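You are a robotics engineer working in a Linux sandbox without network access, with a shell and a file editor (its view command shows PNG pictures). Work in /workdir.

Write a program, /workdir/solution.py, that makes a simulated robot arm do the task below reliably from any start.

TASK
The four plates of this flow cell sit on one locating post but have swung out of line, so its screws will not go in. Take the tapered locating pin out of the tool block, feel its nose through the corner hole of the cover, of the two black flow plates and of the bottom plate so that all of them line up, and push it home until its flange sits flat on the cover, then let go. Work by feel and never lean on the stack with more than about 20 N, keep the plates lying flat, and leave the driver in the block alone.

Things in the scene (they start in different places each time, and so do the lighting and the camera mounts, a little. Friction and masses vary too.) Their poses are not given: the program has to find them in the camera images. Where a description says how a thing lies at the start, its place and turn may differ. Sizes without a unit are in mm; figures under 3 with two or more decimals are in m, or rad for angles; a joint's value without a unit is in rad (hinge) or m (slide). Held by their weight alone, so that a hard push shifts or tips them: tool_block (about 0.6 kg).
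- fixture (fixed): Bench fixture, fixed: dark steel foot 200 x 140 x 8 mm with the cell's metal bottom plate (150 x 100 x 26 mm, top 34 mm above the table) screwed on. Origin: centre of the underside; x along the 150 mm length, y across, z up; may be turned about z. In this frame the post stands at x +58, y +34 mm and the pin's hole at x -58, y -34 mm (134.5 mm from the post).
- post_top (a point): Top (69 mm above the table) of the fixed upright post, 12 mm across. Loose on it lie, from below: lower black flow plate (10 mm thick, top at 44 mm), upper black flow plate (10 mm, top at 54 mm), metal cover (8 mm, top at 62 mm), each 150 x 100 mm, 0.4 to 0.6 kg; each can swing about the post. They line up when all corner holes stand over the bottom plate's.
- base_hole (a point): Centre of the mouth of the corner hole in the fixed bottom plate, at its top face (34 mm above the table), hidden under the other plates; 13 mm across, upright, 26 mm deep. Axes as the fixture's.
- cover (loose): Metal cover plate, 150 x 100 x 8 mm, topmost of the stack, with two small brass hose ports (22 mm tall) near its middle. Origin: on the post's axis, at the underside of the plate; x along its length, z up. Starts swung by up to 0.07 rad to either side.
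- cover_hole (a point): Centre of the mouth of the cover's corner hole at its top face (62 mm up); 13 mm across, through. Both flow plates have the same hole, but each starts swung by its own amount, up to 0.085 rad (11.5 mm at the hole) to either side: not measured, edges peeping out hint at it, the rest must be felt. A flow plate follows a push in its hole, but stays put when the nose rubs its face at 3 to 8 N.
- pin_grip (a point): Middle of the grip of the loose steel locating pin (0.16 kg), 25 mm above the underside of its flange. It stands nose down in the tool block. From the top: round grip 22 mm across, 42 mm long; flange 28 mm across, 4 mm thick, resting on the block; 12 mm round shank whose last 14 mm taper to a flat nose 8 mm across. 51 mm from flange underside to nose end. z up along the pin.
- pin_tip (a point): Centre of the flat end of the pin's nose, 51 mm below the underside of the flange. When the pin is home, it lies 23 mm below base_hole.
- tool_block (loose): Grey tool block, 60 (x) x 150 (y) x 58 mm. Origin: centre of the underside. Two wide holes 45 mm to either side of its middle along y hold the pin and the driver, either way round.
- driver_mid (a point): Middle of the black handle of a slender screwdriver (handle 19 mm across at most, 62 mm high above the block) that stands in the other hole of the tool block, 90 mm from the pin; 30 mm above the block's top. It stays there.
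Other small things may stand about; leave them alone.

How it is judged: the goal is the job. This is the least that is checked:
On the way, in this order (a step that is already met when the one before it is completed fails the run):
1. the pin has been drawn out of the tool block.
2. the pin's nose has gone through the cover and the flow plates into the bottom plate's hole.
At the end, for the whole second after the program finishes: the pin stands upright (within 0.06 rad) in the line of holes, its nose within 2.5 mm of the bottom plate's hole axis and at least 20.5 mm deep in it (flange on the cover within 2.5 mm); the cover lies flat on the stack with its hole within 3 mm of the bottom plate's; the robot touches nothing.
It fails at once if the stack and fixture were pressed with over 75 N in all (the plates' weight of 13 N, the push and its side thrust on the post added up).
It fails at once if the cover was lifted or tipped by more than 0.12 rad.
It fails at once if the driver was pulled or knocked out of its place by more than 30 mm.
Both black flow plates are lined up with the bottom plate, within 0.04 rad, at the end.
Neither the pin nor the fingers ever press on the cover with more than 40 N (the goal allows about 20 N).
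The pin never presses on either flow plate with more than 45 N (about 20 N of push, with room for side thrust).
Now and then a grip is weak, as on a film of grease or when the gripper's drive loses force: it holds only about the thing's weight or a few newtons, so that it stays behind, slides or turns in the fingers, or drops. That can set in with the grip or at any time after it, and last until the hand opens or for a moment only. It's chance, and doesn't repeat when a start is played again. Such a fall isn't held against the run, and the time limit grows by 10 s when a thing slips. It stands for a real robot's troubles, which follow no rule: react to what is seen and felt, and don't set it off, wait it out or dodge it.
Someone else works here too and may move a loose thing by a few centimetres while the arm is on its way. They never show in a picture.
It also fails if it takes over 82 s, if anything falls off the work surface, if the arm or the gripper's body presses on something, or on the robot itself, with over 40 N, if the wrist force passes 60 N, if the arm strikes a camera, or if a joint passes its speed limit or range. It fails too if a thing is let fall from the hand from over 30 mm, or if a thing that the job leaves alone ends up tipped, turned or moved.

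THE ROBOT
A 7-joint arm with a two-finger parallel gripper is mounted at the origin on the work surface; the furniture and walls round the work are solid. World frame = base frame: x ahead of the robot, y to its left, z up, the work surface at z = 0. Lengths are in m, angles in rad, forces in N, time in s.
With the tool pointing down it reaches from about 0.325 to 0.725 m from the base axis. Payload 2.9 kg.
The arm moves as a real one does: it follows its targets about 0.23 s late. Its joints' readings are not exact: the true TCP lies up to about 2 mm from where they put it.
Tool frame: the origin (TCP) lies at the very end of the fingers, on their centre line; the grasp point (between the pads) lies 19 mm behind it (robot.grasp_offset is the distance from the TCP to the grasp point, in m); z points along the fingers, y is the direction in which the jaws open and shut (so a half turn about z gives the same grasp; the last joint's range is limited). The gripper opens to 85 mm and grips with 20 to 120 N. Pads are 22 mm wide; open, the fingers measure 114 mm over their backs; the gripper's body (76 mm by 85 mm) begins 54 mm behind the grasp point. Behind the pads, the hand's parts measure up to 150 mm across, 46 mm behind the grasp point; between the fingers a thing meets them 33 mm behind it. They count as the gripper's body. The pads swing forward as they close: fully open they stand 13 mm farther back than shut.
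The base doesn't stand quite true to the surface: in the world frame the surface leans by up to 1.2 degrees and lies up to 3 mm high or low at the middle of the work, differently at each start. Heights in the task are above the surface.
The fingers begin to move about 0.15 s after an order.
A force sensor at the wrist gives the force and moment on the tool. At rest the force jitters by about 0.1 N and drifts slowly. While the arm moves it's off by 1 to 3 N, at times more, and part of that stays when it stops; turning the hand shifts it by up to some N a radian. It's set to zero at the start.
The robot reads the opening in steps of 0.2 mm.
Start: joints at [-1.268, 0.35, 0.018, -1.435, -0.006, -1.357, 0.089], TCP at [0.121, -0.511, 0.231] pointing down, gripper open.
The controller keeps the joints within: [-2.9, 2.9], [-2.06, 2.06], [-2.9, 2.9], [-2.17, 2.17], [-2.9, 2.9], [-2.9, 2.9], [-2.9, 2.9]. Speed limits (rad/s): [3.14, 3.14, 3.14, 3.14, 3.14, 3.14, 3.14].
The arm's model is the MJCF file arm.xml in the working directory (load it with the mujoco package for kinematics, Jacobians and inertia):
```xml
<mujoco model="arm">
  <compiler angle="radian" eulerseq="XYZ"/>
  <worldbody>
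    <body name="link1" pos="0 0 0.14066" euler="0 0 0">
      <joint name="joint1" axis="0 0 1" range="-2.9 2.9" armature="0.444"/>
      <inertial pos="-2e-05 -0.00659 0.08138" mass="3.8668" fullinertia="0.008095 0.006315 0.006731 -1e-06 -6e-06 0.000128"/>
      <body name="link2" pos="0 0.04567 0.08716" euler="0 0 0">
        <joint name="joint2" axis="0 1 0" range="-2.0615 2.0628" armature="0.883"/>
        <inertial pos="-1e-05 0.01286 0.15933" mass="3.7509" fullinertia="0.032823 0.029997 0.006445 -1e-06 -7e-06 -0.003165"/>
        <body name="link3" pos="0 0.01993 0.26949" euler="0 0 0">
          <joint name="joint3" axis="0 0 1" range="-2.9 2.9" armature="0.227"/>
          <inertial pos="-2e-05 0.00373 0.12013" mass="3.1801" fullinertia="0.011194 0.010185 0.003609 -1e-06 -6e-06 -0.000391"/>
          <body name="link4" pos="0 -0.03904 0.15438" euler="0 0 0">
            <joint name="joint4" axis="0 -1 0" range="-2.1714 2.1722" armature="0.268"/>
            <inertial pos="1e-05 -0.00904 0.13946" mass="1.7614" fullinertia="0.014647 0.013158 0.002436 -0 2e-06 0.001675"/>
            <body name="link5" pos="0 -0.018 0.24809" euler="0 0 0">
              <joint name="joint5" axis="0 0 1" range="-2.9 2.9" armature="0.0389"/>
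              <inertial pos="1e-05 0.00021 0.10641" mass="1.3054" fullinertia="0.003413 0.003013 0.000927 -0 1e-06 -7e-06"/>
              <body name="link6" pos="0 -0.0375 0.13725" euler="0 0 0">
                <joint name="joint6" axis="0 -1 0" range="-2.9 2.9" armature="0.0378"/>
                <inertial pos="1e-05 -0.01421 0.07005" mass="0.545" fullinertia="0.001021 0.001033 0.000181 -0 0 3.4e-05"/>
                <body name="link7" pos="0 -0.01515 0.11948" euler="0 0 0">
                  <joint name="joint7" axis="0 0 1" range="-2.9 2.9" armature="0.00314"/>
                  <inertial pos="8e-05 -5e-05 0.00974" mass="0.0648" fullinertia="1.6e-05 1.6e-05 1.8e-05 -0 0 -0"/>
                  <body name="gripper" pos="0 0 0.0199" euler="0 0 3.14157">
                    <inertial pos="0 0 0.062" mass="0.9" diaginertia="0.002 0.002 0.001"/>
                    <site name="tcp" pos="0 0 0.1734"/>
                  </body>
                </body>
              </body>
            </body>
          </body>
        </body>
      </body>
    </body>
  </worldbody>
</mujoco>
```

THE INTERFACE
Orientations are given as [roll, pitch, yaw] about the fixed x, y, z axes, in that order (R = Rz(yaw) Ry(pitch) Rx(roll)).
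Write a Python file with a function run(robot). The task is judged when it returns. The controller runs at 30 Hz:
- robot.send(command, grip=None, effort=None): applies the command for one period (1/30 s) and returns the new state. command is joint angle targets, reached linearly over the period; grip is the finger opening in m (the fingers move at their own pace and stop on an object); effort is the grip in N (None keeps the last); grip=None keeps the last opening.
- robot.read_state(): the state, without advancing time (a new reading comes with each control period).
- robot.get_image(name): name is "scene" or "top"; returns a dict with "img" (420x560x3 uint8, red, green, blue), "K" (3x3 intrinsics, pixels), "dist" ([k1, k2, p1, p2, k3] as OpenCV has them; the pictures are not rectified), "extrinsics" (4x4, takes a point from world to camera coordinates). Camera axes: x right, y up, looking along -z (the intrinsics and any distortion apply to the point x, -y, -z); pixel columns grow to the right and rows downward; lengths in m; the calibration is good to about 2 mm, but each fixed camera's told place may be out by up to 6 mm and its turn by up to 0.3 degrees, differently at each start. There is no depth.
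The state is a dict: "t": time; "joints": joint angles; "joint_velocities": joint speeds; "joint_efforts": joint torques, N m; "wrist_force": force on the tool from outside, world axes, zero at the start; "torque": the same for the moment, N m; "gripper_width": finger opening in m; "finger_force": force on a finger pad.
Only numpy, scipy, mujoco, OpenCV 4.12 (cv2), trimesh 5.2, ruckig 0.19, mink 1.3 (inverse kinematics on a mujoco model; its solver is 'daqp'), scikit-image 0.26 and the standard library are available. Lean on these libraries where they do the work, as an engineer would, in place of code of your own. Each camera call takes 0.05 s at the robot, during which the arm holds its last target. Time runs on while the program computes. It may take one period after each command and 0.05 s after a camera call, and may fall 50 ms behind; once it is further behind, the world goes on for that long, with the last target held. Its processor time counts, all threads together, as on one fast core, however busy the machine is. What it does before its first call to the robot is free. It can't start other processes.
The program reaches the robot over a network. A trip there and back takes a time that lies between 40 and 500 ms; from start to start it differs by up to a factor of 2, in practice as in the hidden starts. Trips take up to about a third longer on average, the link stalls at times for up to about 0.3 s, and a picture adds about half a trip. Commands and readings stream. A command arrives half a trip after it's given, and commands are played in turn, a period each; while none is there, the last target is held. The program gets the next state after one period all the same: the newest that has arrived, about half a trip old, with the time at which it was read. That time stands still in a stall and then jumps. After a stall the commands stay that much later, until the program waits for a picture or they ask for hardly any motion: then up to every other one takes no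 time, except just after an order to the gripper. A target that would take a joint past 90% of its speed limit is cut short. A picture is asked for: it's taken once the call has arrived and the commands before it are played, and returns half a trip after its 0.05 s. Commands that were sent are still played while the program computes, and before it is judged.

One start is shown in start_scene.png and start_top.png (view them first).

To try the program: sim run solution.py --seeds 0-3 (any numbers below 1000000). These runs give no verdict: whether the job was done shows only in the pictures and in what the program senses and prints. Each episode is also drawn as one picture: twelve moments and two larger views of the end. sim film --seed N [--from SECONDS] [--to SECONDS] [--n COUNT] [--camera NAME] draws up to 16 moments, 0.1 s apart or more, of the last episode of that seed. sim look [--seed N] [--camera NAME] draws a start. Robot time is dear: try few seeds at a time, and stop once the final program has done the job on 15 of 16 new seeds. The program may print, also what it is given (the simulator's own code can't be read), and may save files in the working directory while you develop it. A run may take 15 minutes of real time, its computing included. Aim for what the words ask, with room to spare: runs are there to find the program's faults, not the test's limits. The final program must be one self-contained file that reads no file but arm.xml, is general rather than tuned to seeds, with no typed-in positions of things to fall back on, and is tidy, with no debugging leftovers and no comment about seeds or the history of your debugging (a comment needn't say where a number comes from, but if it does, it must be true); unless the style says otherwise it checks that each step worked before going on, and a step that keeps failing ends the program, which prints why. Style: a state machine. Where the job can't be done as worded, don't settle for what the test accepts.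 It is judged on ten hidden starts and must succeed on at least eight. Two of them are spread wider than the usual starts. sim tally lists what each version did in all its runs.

View /workdir/start_scene.png

View /workdir/start_top.png

```bash
cd /workdir; ls -la; sim --help; cat arm.xml | head -5; nproc; python -V
```

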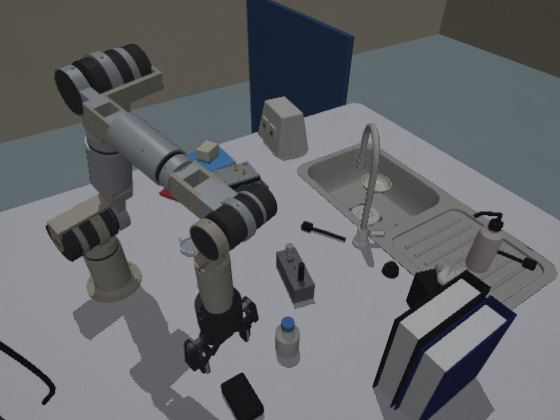

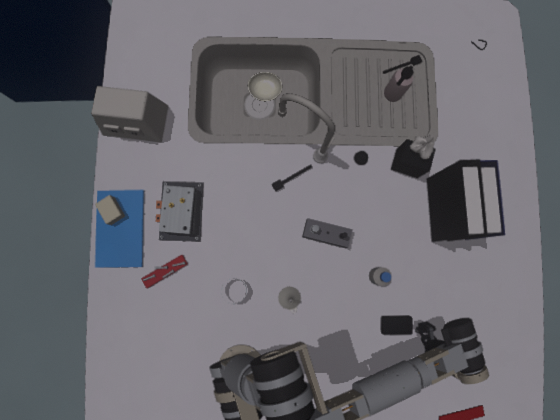

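```text
total 544
drwxr-xr-x  3 agent agent   4096 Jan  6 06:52 .
drwxr-xr-x 23 root  root    4096 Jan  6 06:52 ..
-rw-r--r--  1 agent agent   2418 Jan  1  1970 arm.xml
drwxr-xr-x  2 agent agent   4096 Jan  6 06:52 pics
-rw-r--r--  1 agent agent 282592 Jan  1  1970 start_scene.png
-rw-r--r--  1 agent agent 256829 Jan  1  1970 start_top.png
usage: sim [-h] {run,look,film,tally} ...

positional arguments:
  {run,look,film,tally}

options:
  -h, --help            show this help message and exit
<mujoco model="arm">
  <compiler angle="radian" eulerseq="XYZ"/>
  <worldbody>
    <body name="link1" pos="0 0 0.14066" euler="0 0 0">
      <joint name="joint1" axis="0 0 1" range="-2.9 2.9" armature="0.444"/>
4
Python 3.13.15
```

```bash
cd /workdir; sim run --help; sim look --help; sim film --help; sim tally; ls pics; for s in 0 1 2; do sim look --seed $s; done; ls pics
```

```text
usage: sim run [-h] [--seeds SEEDS] [--film] program

positional arguments:
  program

options:
  -h, --help     show this help message and exit
  --seeds SEEDS
  --film
usage: sim look [-h] [--seed SEED] [--camera CAMERA]

options:
  -h, --help       show this help message and exit
  --seed SEED
  --camera CAMERA
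usage: sim film [-h] [--seed SEED] [--from START] [--to STOP] [--n N]
                [--camera CAMERA]

options:
  -h, --help       show this help message and exit
  --seed SEED
  --from START
  --to STOP
  --n N
  --camera CAMERA
no runs yet
picture: /workdir/pics/look_1.png
picture: /workdir/pics/look_2.png
picture: /workdir/pics/look_3.png
look_1.png
look_2.png
look_3.png
```

View /workdir/pics/look_1.png

View /workdir/pics/look_2.png

View /workdir/pics/look_3.png

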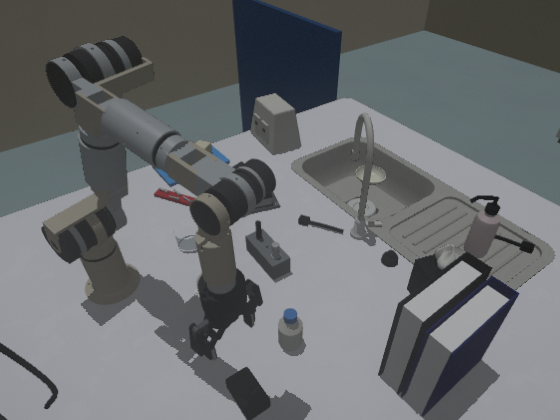

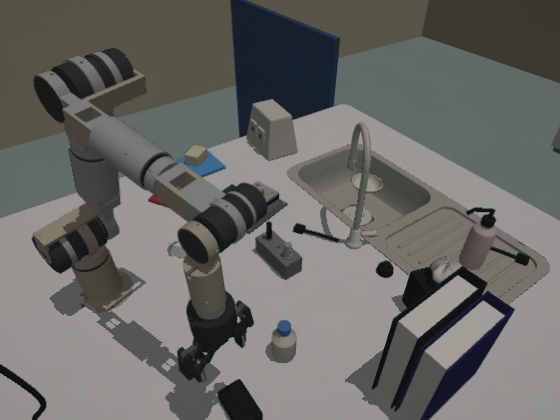

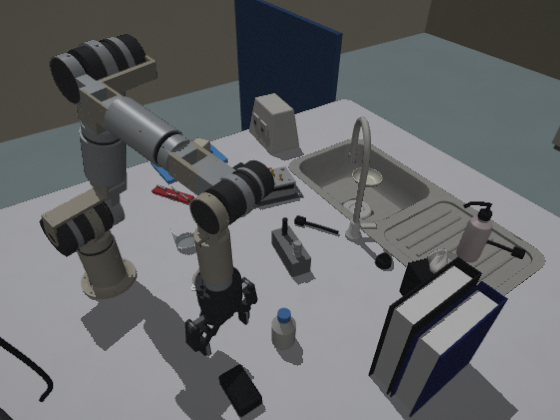

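```bash
cd /workdir; for s in 0 1 2 3 4 5 6 7 8 9 10 11; do sim look --seed $s --camera top; done; 
python -c "
import cv2,numpy as np
ims=[cv2.imread(f'pics/look_{i}.png') for i in range(4,16)]
print(ims[0].shape)
ims=[cv2.resize(i[130:350,110:420],None,fx=1.6,fy=1.6,interpolation=cv2.INTER_CUBIC) for i in ims]
cv2.imwrite('m.png',np.vstack([np.hstack(ims[i:i+4]) for i in (0,4,8)]))
"
mkdir -p data
cat > grab.py <<'E'
import pickle,time,numpy as np
def run(robot):
    s=robot.read_state(); print(s)
    print([a for a in dir(robot) if not a.startswith('_')], robot.grasp_offset)
    d={}
    for n in ['top','scene']:
        d[n]=robot.get_image(n); print(robot.read_state()['t'])
        print({k:v for k,v in d[n].items() if k!='img'})
    d['top2']=robot.get_image('top')
    q=s['joints']
    for i in range(20):
        s=robot.send(q); print(s['t'],s['wrist_force'],s['torque'])
    pickle.dump(d,open('data/g%d.pkl'%int(abs(d['top']['extrinsics'][0,3])*1e6),'wb'))
E
sim run grab.py --seeds 0; ls data
```

View /workdir/m.png

```text
picture: /workdir/pics/look_4.png
picture: /workdir/pics/look_5.png
picture: /workdir/pics/look_6.png
picture: /workdir/pics/look_7.png
picture: /workdir/pics/look_8.png
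picture: /workdir/pics/look_9.png
picture: /workdir/pics/look_10.png
picture: /workdir/pics/look_11.png
picture: /workdir/pics/look_12.png
picture: /workdir/pics/look_13.png
picture: /workdir/pics/look_14.png
picture: /workdir/pics/look_15.png
(420, 560, 3)
seed 0: ran (2.42 s)
  peaks (forces smoothed over 0.04 s; joint_speed as a share of its limit): {'wrist_N': 0.07, 'joint_speed': 0.0}
  printed:
    {'t': 0.0, 'joints': array([-1.2639864 ,  0.3497978 ,  0.02233458, -1.43476006, -0.00605359,
           -1.35649477,  0.09052229]), 'joint_velocities': array([-0.00095023, -0.0018887 , -0.00134773,  0.00066267,  0.00250037,
            0.00496714,  0.00059486]), 'joint_efforts': array([-1.30098293e-01, -3.49398843e+01, -1.18613225e+00,  1.73088137e+01,
           -2.13625866e+00, -1.67024882e-03,  1.86072113e-02]), 'wrist_force': array([0., 0., 0.]), 'torque': array([-0.0021255 , -0.00137485, -0.00319708]), 'finger_force': 0.0, 'gripper_width': 0.085432}
    ['PlanningError', 'get_image', 'grasp_offset', 'read_state', 'send'] 0.0187
    0.1083
    {'K': array([[415.01018004,   0.        , 277.35377018],
           [  0.        , 415.01018004, 210.63785135],
           [  0.        ,   0.        ,   1.        ]]), 'dist': array([-0.11284276,  0.        ,  0.        ,  0.        ,  0.        ]), 'extrinsics': array([[ 0.002649  , -0.99995449, -0.00916569, -0.09264923],
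           [ 0.99285461,  0.00153649,  0.11932039, -0.51933727],
           [-0.11930087, -0.00941628,  0.99281349, -1.33712763],
           [ 0.        ,  0.        ,  0.        ,  1.        ]])}
    0.2417
    {'K': array([[414.77665346,   0.        , 275.66546446],
           [  0.        , 414.77665346, 219.77070176],
           [  0.        ,   0.        ,   1.        ]]), 'dist': array([-0.01146235,  0.        ,  0.        ,  0.        ,  0.        ]), 'extrinsics': array([[ 0.82210373, -0.56841525, -0.03239692, -0.46584376],
           [ 0.39083753,  0.52206433,  0.75808631, -0.18976156],
           [-0.41399455, -0.63588752,  0.65134905, -1.19538682],
           [ 0.        ,  0.        ,  0.        ,  1.        ]])}
    0.425 [-0.17059337 -0.10975543  0.04230026] [ 0.00096139  0.00863795 -0.00407938]
    0.4583 [-0.0627625  -0.18072947  0.03867434] [-0.00831289  0.00589894 -0.00676469]
    0.4917 [-0.04224272 -0.01029142 -0.09662859] [-0.00821321  0.00071624  0.01064464]
    0.525 [-0.09745307 -0.10436857 -0.1828581 ] [-0.00375241  0.0015356  -0.00582614]
    0.5583 [-0.27382743 -0.13351247 -0.01859828] [-0.00500328  0.01429071 -0.01143704]
    0.5917 [-0.17560337  0.04630912 -0.15554407] [-0.00192732  0.01289578  0.00360813]
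    0.625 [-0.11086231 -0.07473508 -0.11258654] [-0.00953452 -0.00662161  0.00330508]
    0.6583 [-0.16730677 -0.09412103 -0.04345317] [-0.00253677  0.01182286  0.00799348]
    0.6917 [-0.18977003 -0.08757887 -0.00233695] [-0.00201545  0.00358082  0.00715128]
    0.725 [-0.01051435 -0.13167274 -0.09300425] [ 0.00285438 -0.00426747  0.00080392]
    0.7583 [-0.13133154 -0.06547922  0.02731225] [-0.00493249  0.00552925 -0.00186739]
    0.7917 [-0.05901334 -0.01986143 -0.07285733] [-0.01299461  0.0045614   0.00414064]
    0.825 [-0.11132353 -0.09080894 -0.07734441] [-0.01128165 -0.00284406  0.00090509]
    0.8583 [-0.0180458  -0.22419779  0.01797086] [-0.00401956  0.00314603 -0.01013469]
    0.8917 [-0.03362944 -0.13943644  0.02338851] [-0.00522815  0.00639956 -0.00932305]
    0.925 [-0.06713471 -0.05816434 -0.10962682] [ 8.75602712e-06  6.43599614e-03 -7.96329498e-04]
    0.9583 [-0.09650736 -0.0411584   0.11351499] [ 0.0053165  -0.00201723 -0.00695454]
    0.9833 [-0.03816873 -0.0735555  -0.03921604] [ 0.00813304 -0.00360015  0.00832454]
    1.025 [ 0.1352061  -0.01518346 -0.15744019] [-0.00871108  0.01039487 -0.00722136]
    1.0583 [-0.10191247 -0.07581683 -0.10467513] [-0.00075714  0.00531599  0.01080355]
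seed 0 drawn, picture: /workdir/pics/film_1_0.png
1 run
g92649.pkl
```

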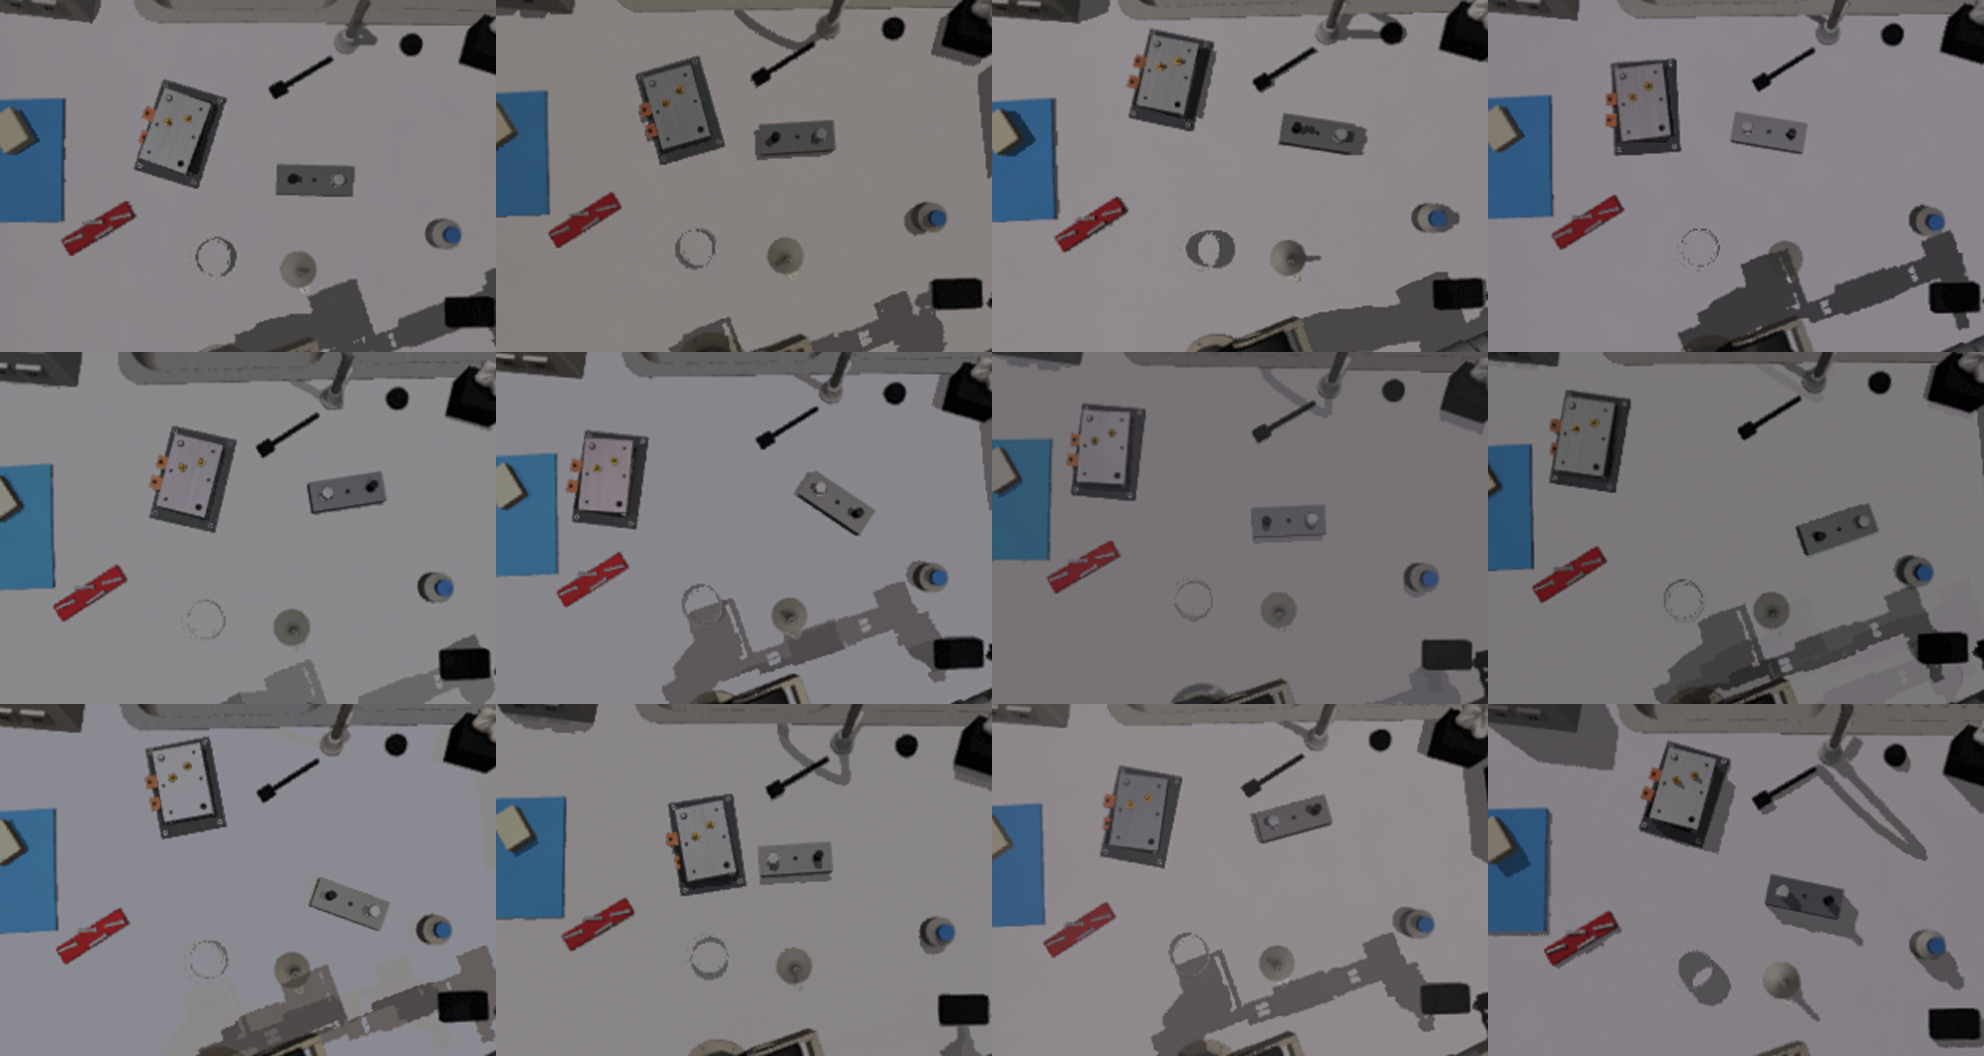

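```bash
cd /workdir; python -c "
import cv2,numpy as np
c=[(110+180/1.6,130+133/1.6),(110+183/1.6,130+110/1.6),(110+180/1.6,130+80/1.6),(110+157/1.6,130+107/1.6),(110+193/1.6,130+127/1.6),(110+113/1.6,130+127/1.6)]
b=[(315,180),(299,138),(330,134),(281,133),(346,141),(339,151)]
r=[]
for i in range(6):
  im=cv2.imread(f'pics/look_{i+4}.png');x,y=map(int,c[i]); 
  r.append(cv2.resize(cv2.convertScaleAbs(im[y-40:y+40,x-36:x+36],alpha=1.6),None,fx=9,fy=9,interpolation=cv2.INTER_NEAREST))
cv2.imwrite('m.png',np.vstack([np.hstack(r[:3]),np.hstack(r[3:])]))
r=[]
for i in range(6):
  im=cv2.imread(f'pics/look_{i+4}.png');x,y=int(110+b[i][0]/1.6),int(130+b[i][1]/1.6) 
  r.append(cv2.resize(cv2.convertScaleAbs(im[y-24:y+24,x-36:x+36],alpha=1.6),None,fx=9,fy=9,interpolation=cv2.INTER_NEAREST))
cv2.imwrite('m2.png',np.vstack([np.hstack(r[:3]),np.hstack(r[3:])]))
"

```

View /workdir/m.png

View /workdir/m2.png

View /workdir/pics/film_1_0.png

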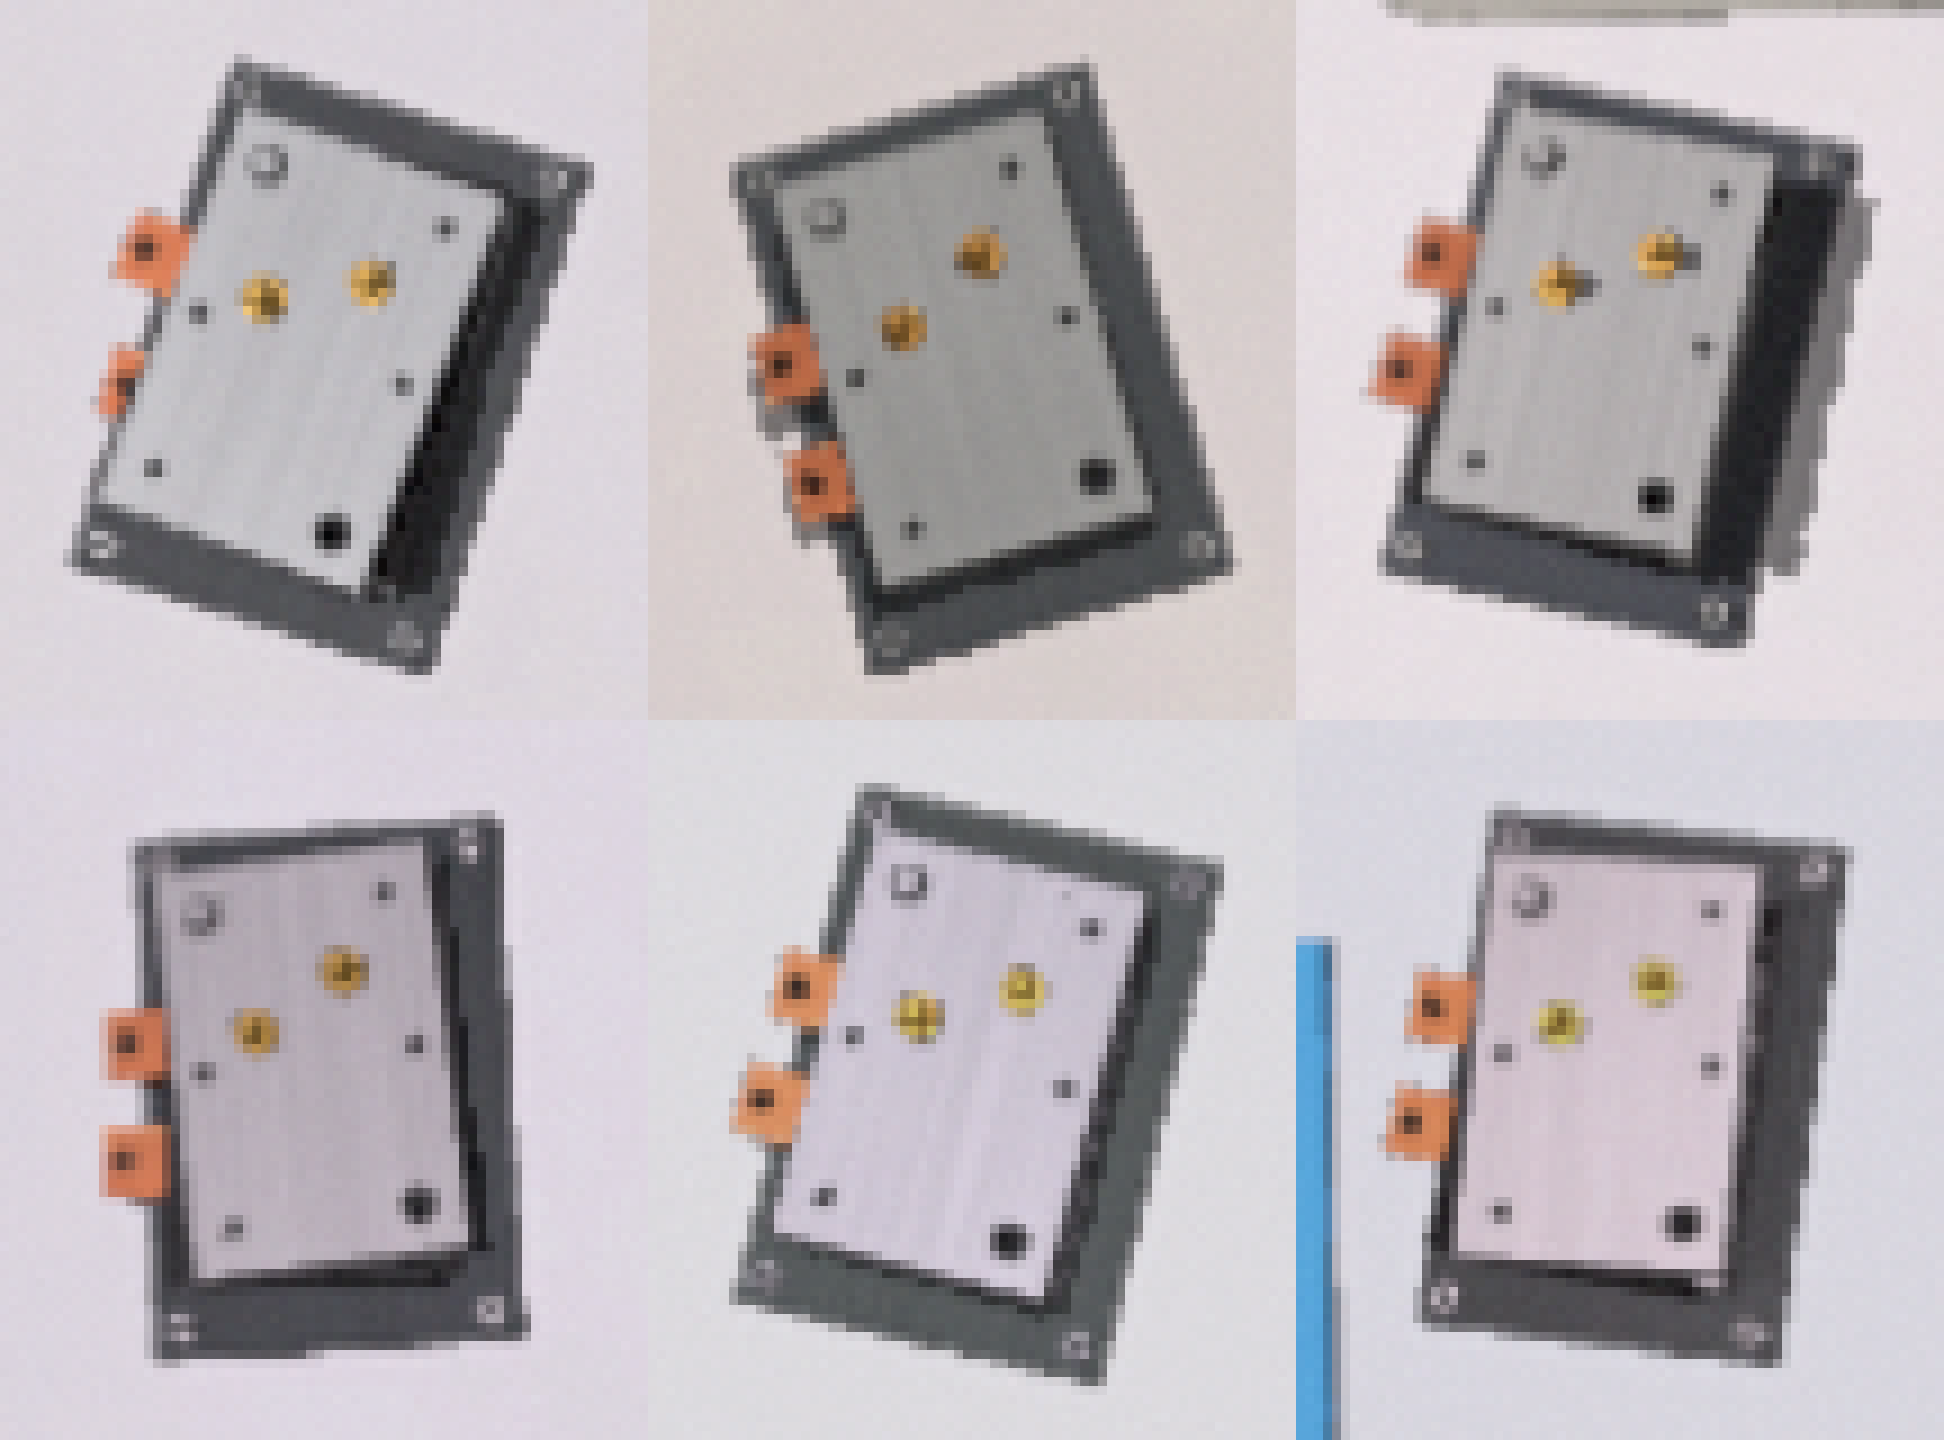

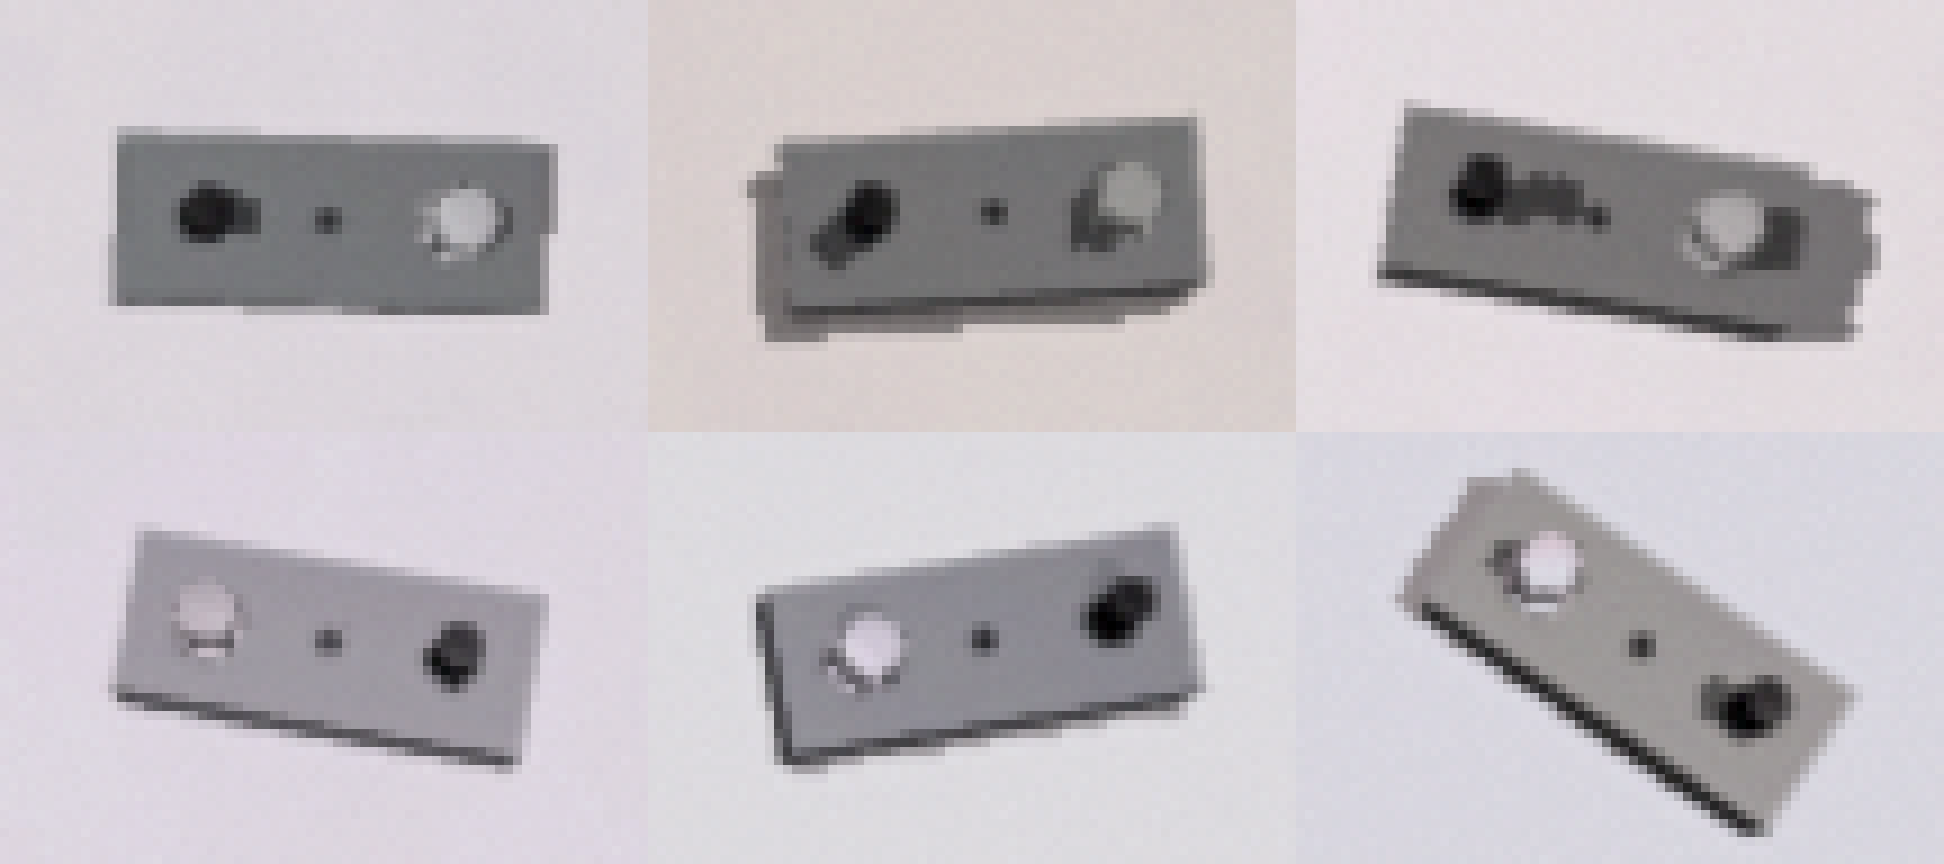

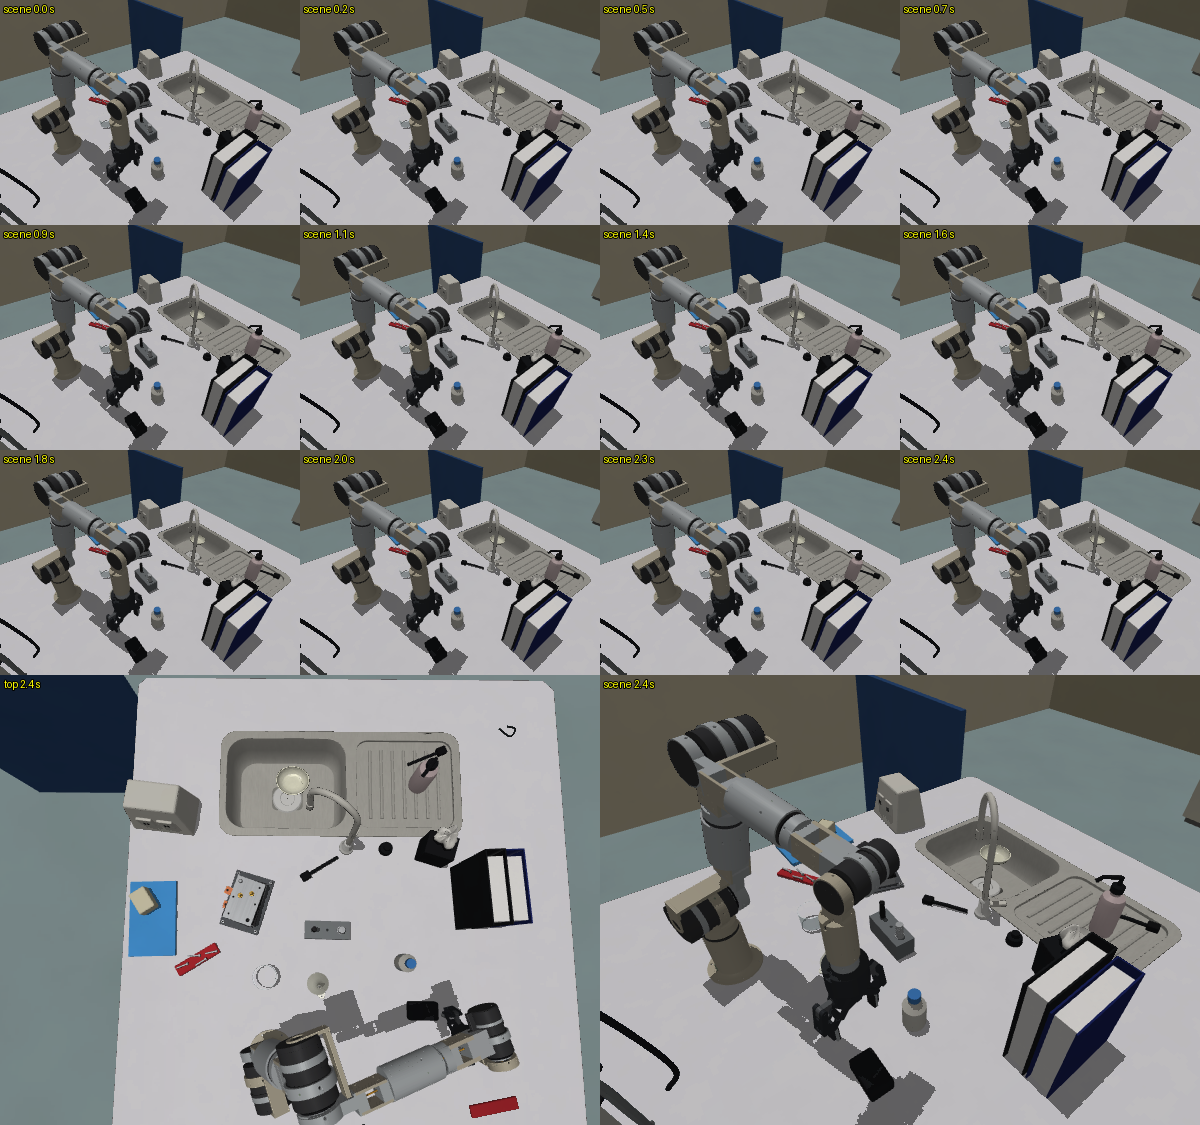

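```bash
cd /workdir; cat > geo.py <<'E'
import pickle,cv2,numpy as np,mujoco
np.set_printoptions(precision=3,suppress=True)
d=pickle.load(open('data/g92649.pkl','rb'))
def back(c,uv,z):
    p=cv2.undistortPoints(np.float64(uv).reshape(-1,1,2),c['K'],c['dist']).reshape(-1,2)
    T=np.linalg.inv(c['extrinsics']); r=np.c_[p[:,0],-p[:,1],-np.ones(len(p))]@T[:3,:3].T
    return T[:3,3]+r*((z-T[2,3])/r[:,2])[:,None]
for n in ['top','scene']: print(np.linalg.inv(d[n]['extrinsics'])[:3,3])
a=cv2.imread('pics/look_4.png')[...,::-1].astype(float)
print(np.std(a-d['top']['img']),np.std(d['top2']['img'].astype(float)-d['top']['img']))
# ortho
X,Y=np.meshgrid(np.arange(.9,-.1,-.001),np.arange(.65,-.65,-.001),indexing='ij')
P=np.c_[X.ravel(),Y.ravel(),0*X.ravel()]
c=d['top'];Q=(P@c['extrinsics'][:3,:3].T+c['extrinsics'][:3,3])*[1,-1,-1]
uv=cv2.projectPoints(Q,np.zeros(3),np.zeros(3),c['K'],c['dist'])[0].reshape(*X.shape,2).astype('f')
o=cv2.remap(c['img'],uv,None,1)[...,::-1].copy()
for x in range(0,10): cv2.line(o,(0,900-x*100),(1300,900-x*100),(0,255,0)); cv2.putText(o,str(x/10),(0,900-x*100),0,.6,(0,0,255))
for y in range(-6,7): cv2.line(o,(650-y*100,0),(650-y*100,1000),(0,255,0)); cv2.putText(o,str(y/10),(650-y*100,990),0,.6,(0,0,255))
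cv2.imwrite('m.png',o)
m=mujoco.MjModel.from_xml_path('arm.xml');D=mujoco.MjData(m);D.qpos=[-1.268, 0.35, 0.018, -1.435, -0.006, -1.357, 0.089];mujoco.mj_forward(m,D)
print(D.site_xpos,D.site_xmat.reshape(3,3),D.xpos)
E
python geo.py
```

View /workdir/m.png

```text
[ 0.356 -0.104  1.389]
[-0.038 -0.926  0.907]
1.163414060820076 1.1933363170948972
[[ 0.121 -0.511  0.231]] [[ 0.23  -0.973  0.   ]
 [-0.973 -0.23   0.   ]
 [-0.    -0.    -1.   ]] [[ 0.     0.     0.   ]
 [ 0.     0.     0.141]
 [ 0.044  0.014  0.228]
 [ 0.09  -0.069  0.481]
 [ 0.069 -0.131  0.626]
 [ 0.128 -0.367  0.573]
 [ 0.135 -0.506  0.544]
 [ 0.121 -0.511  0.424]
 [ 0.121 -0.511  0.404]]
```

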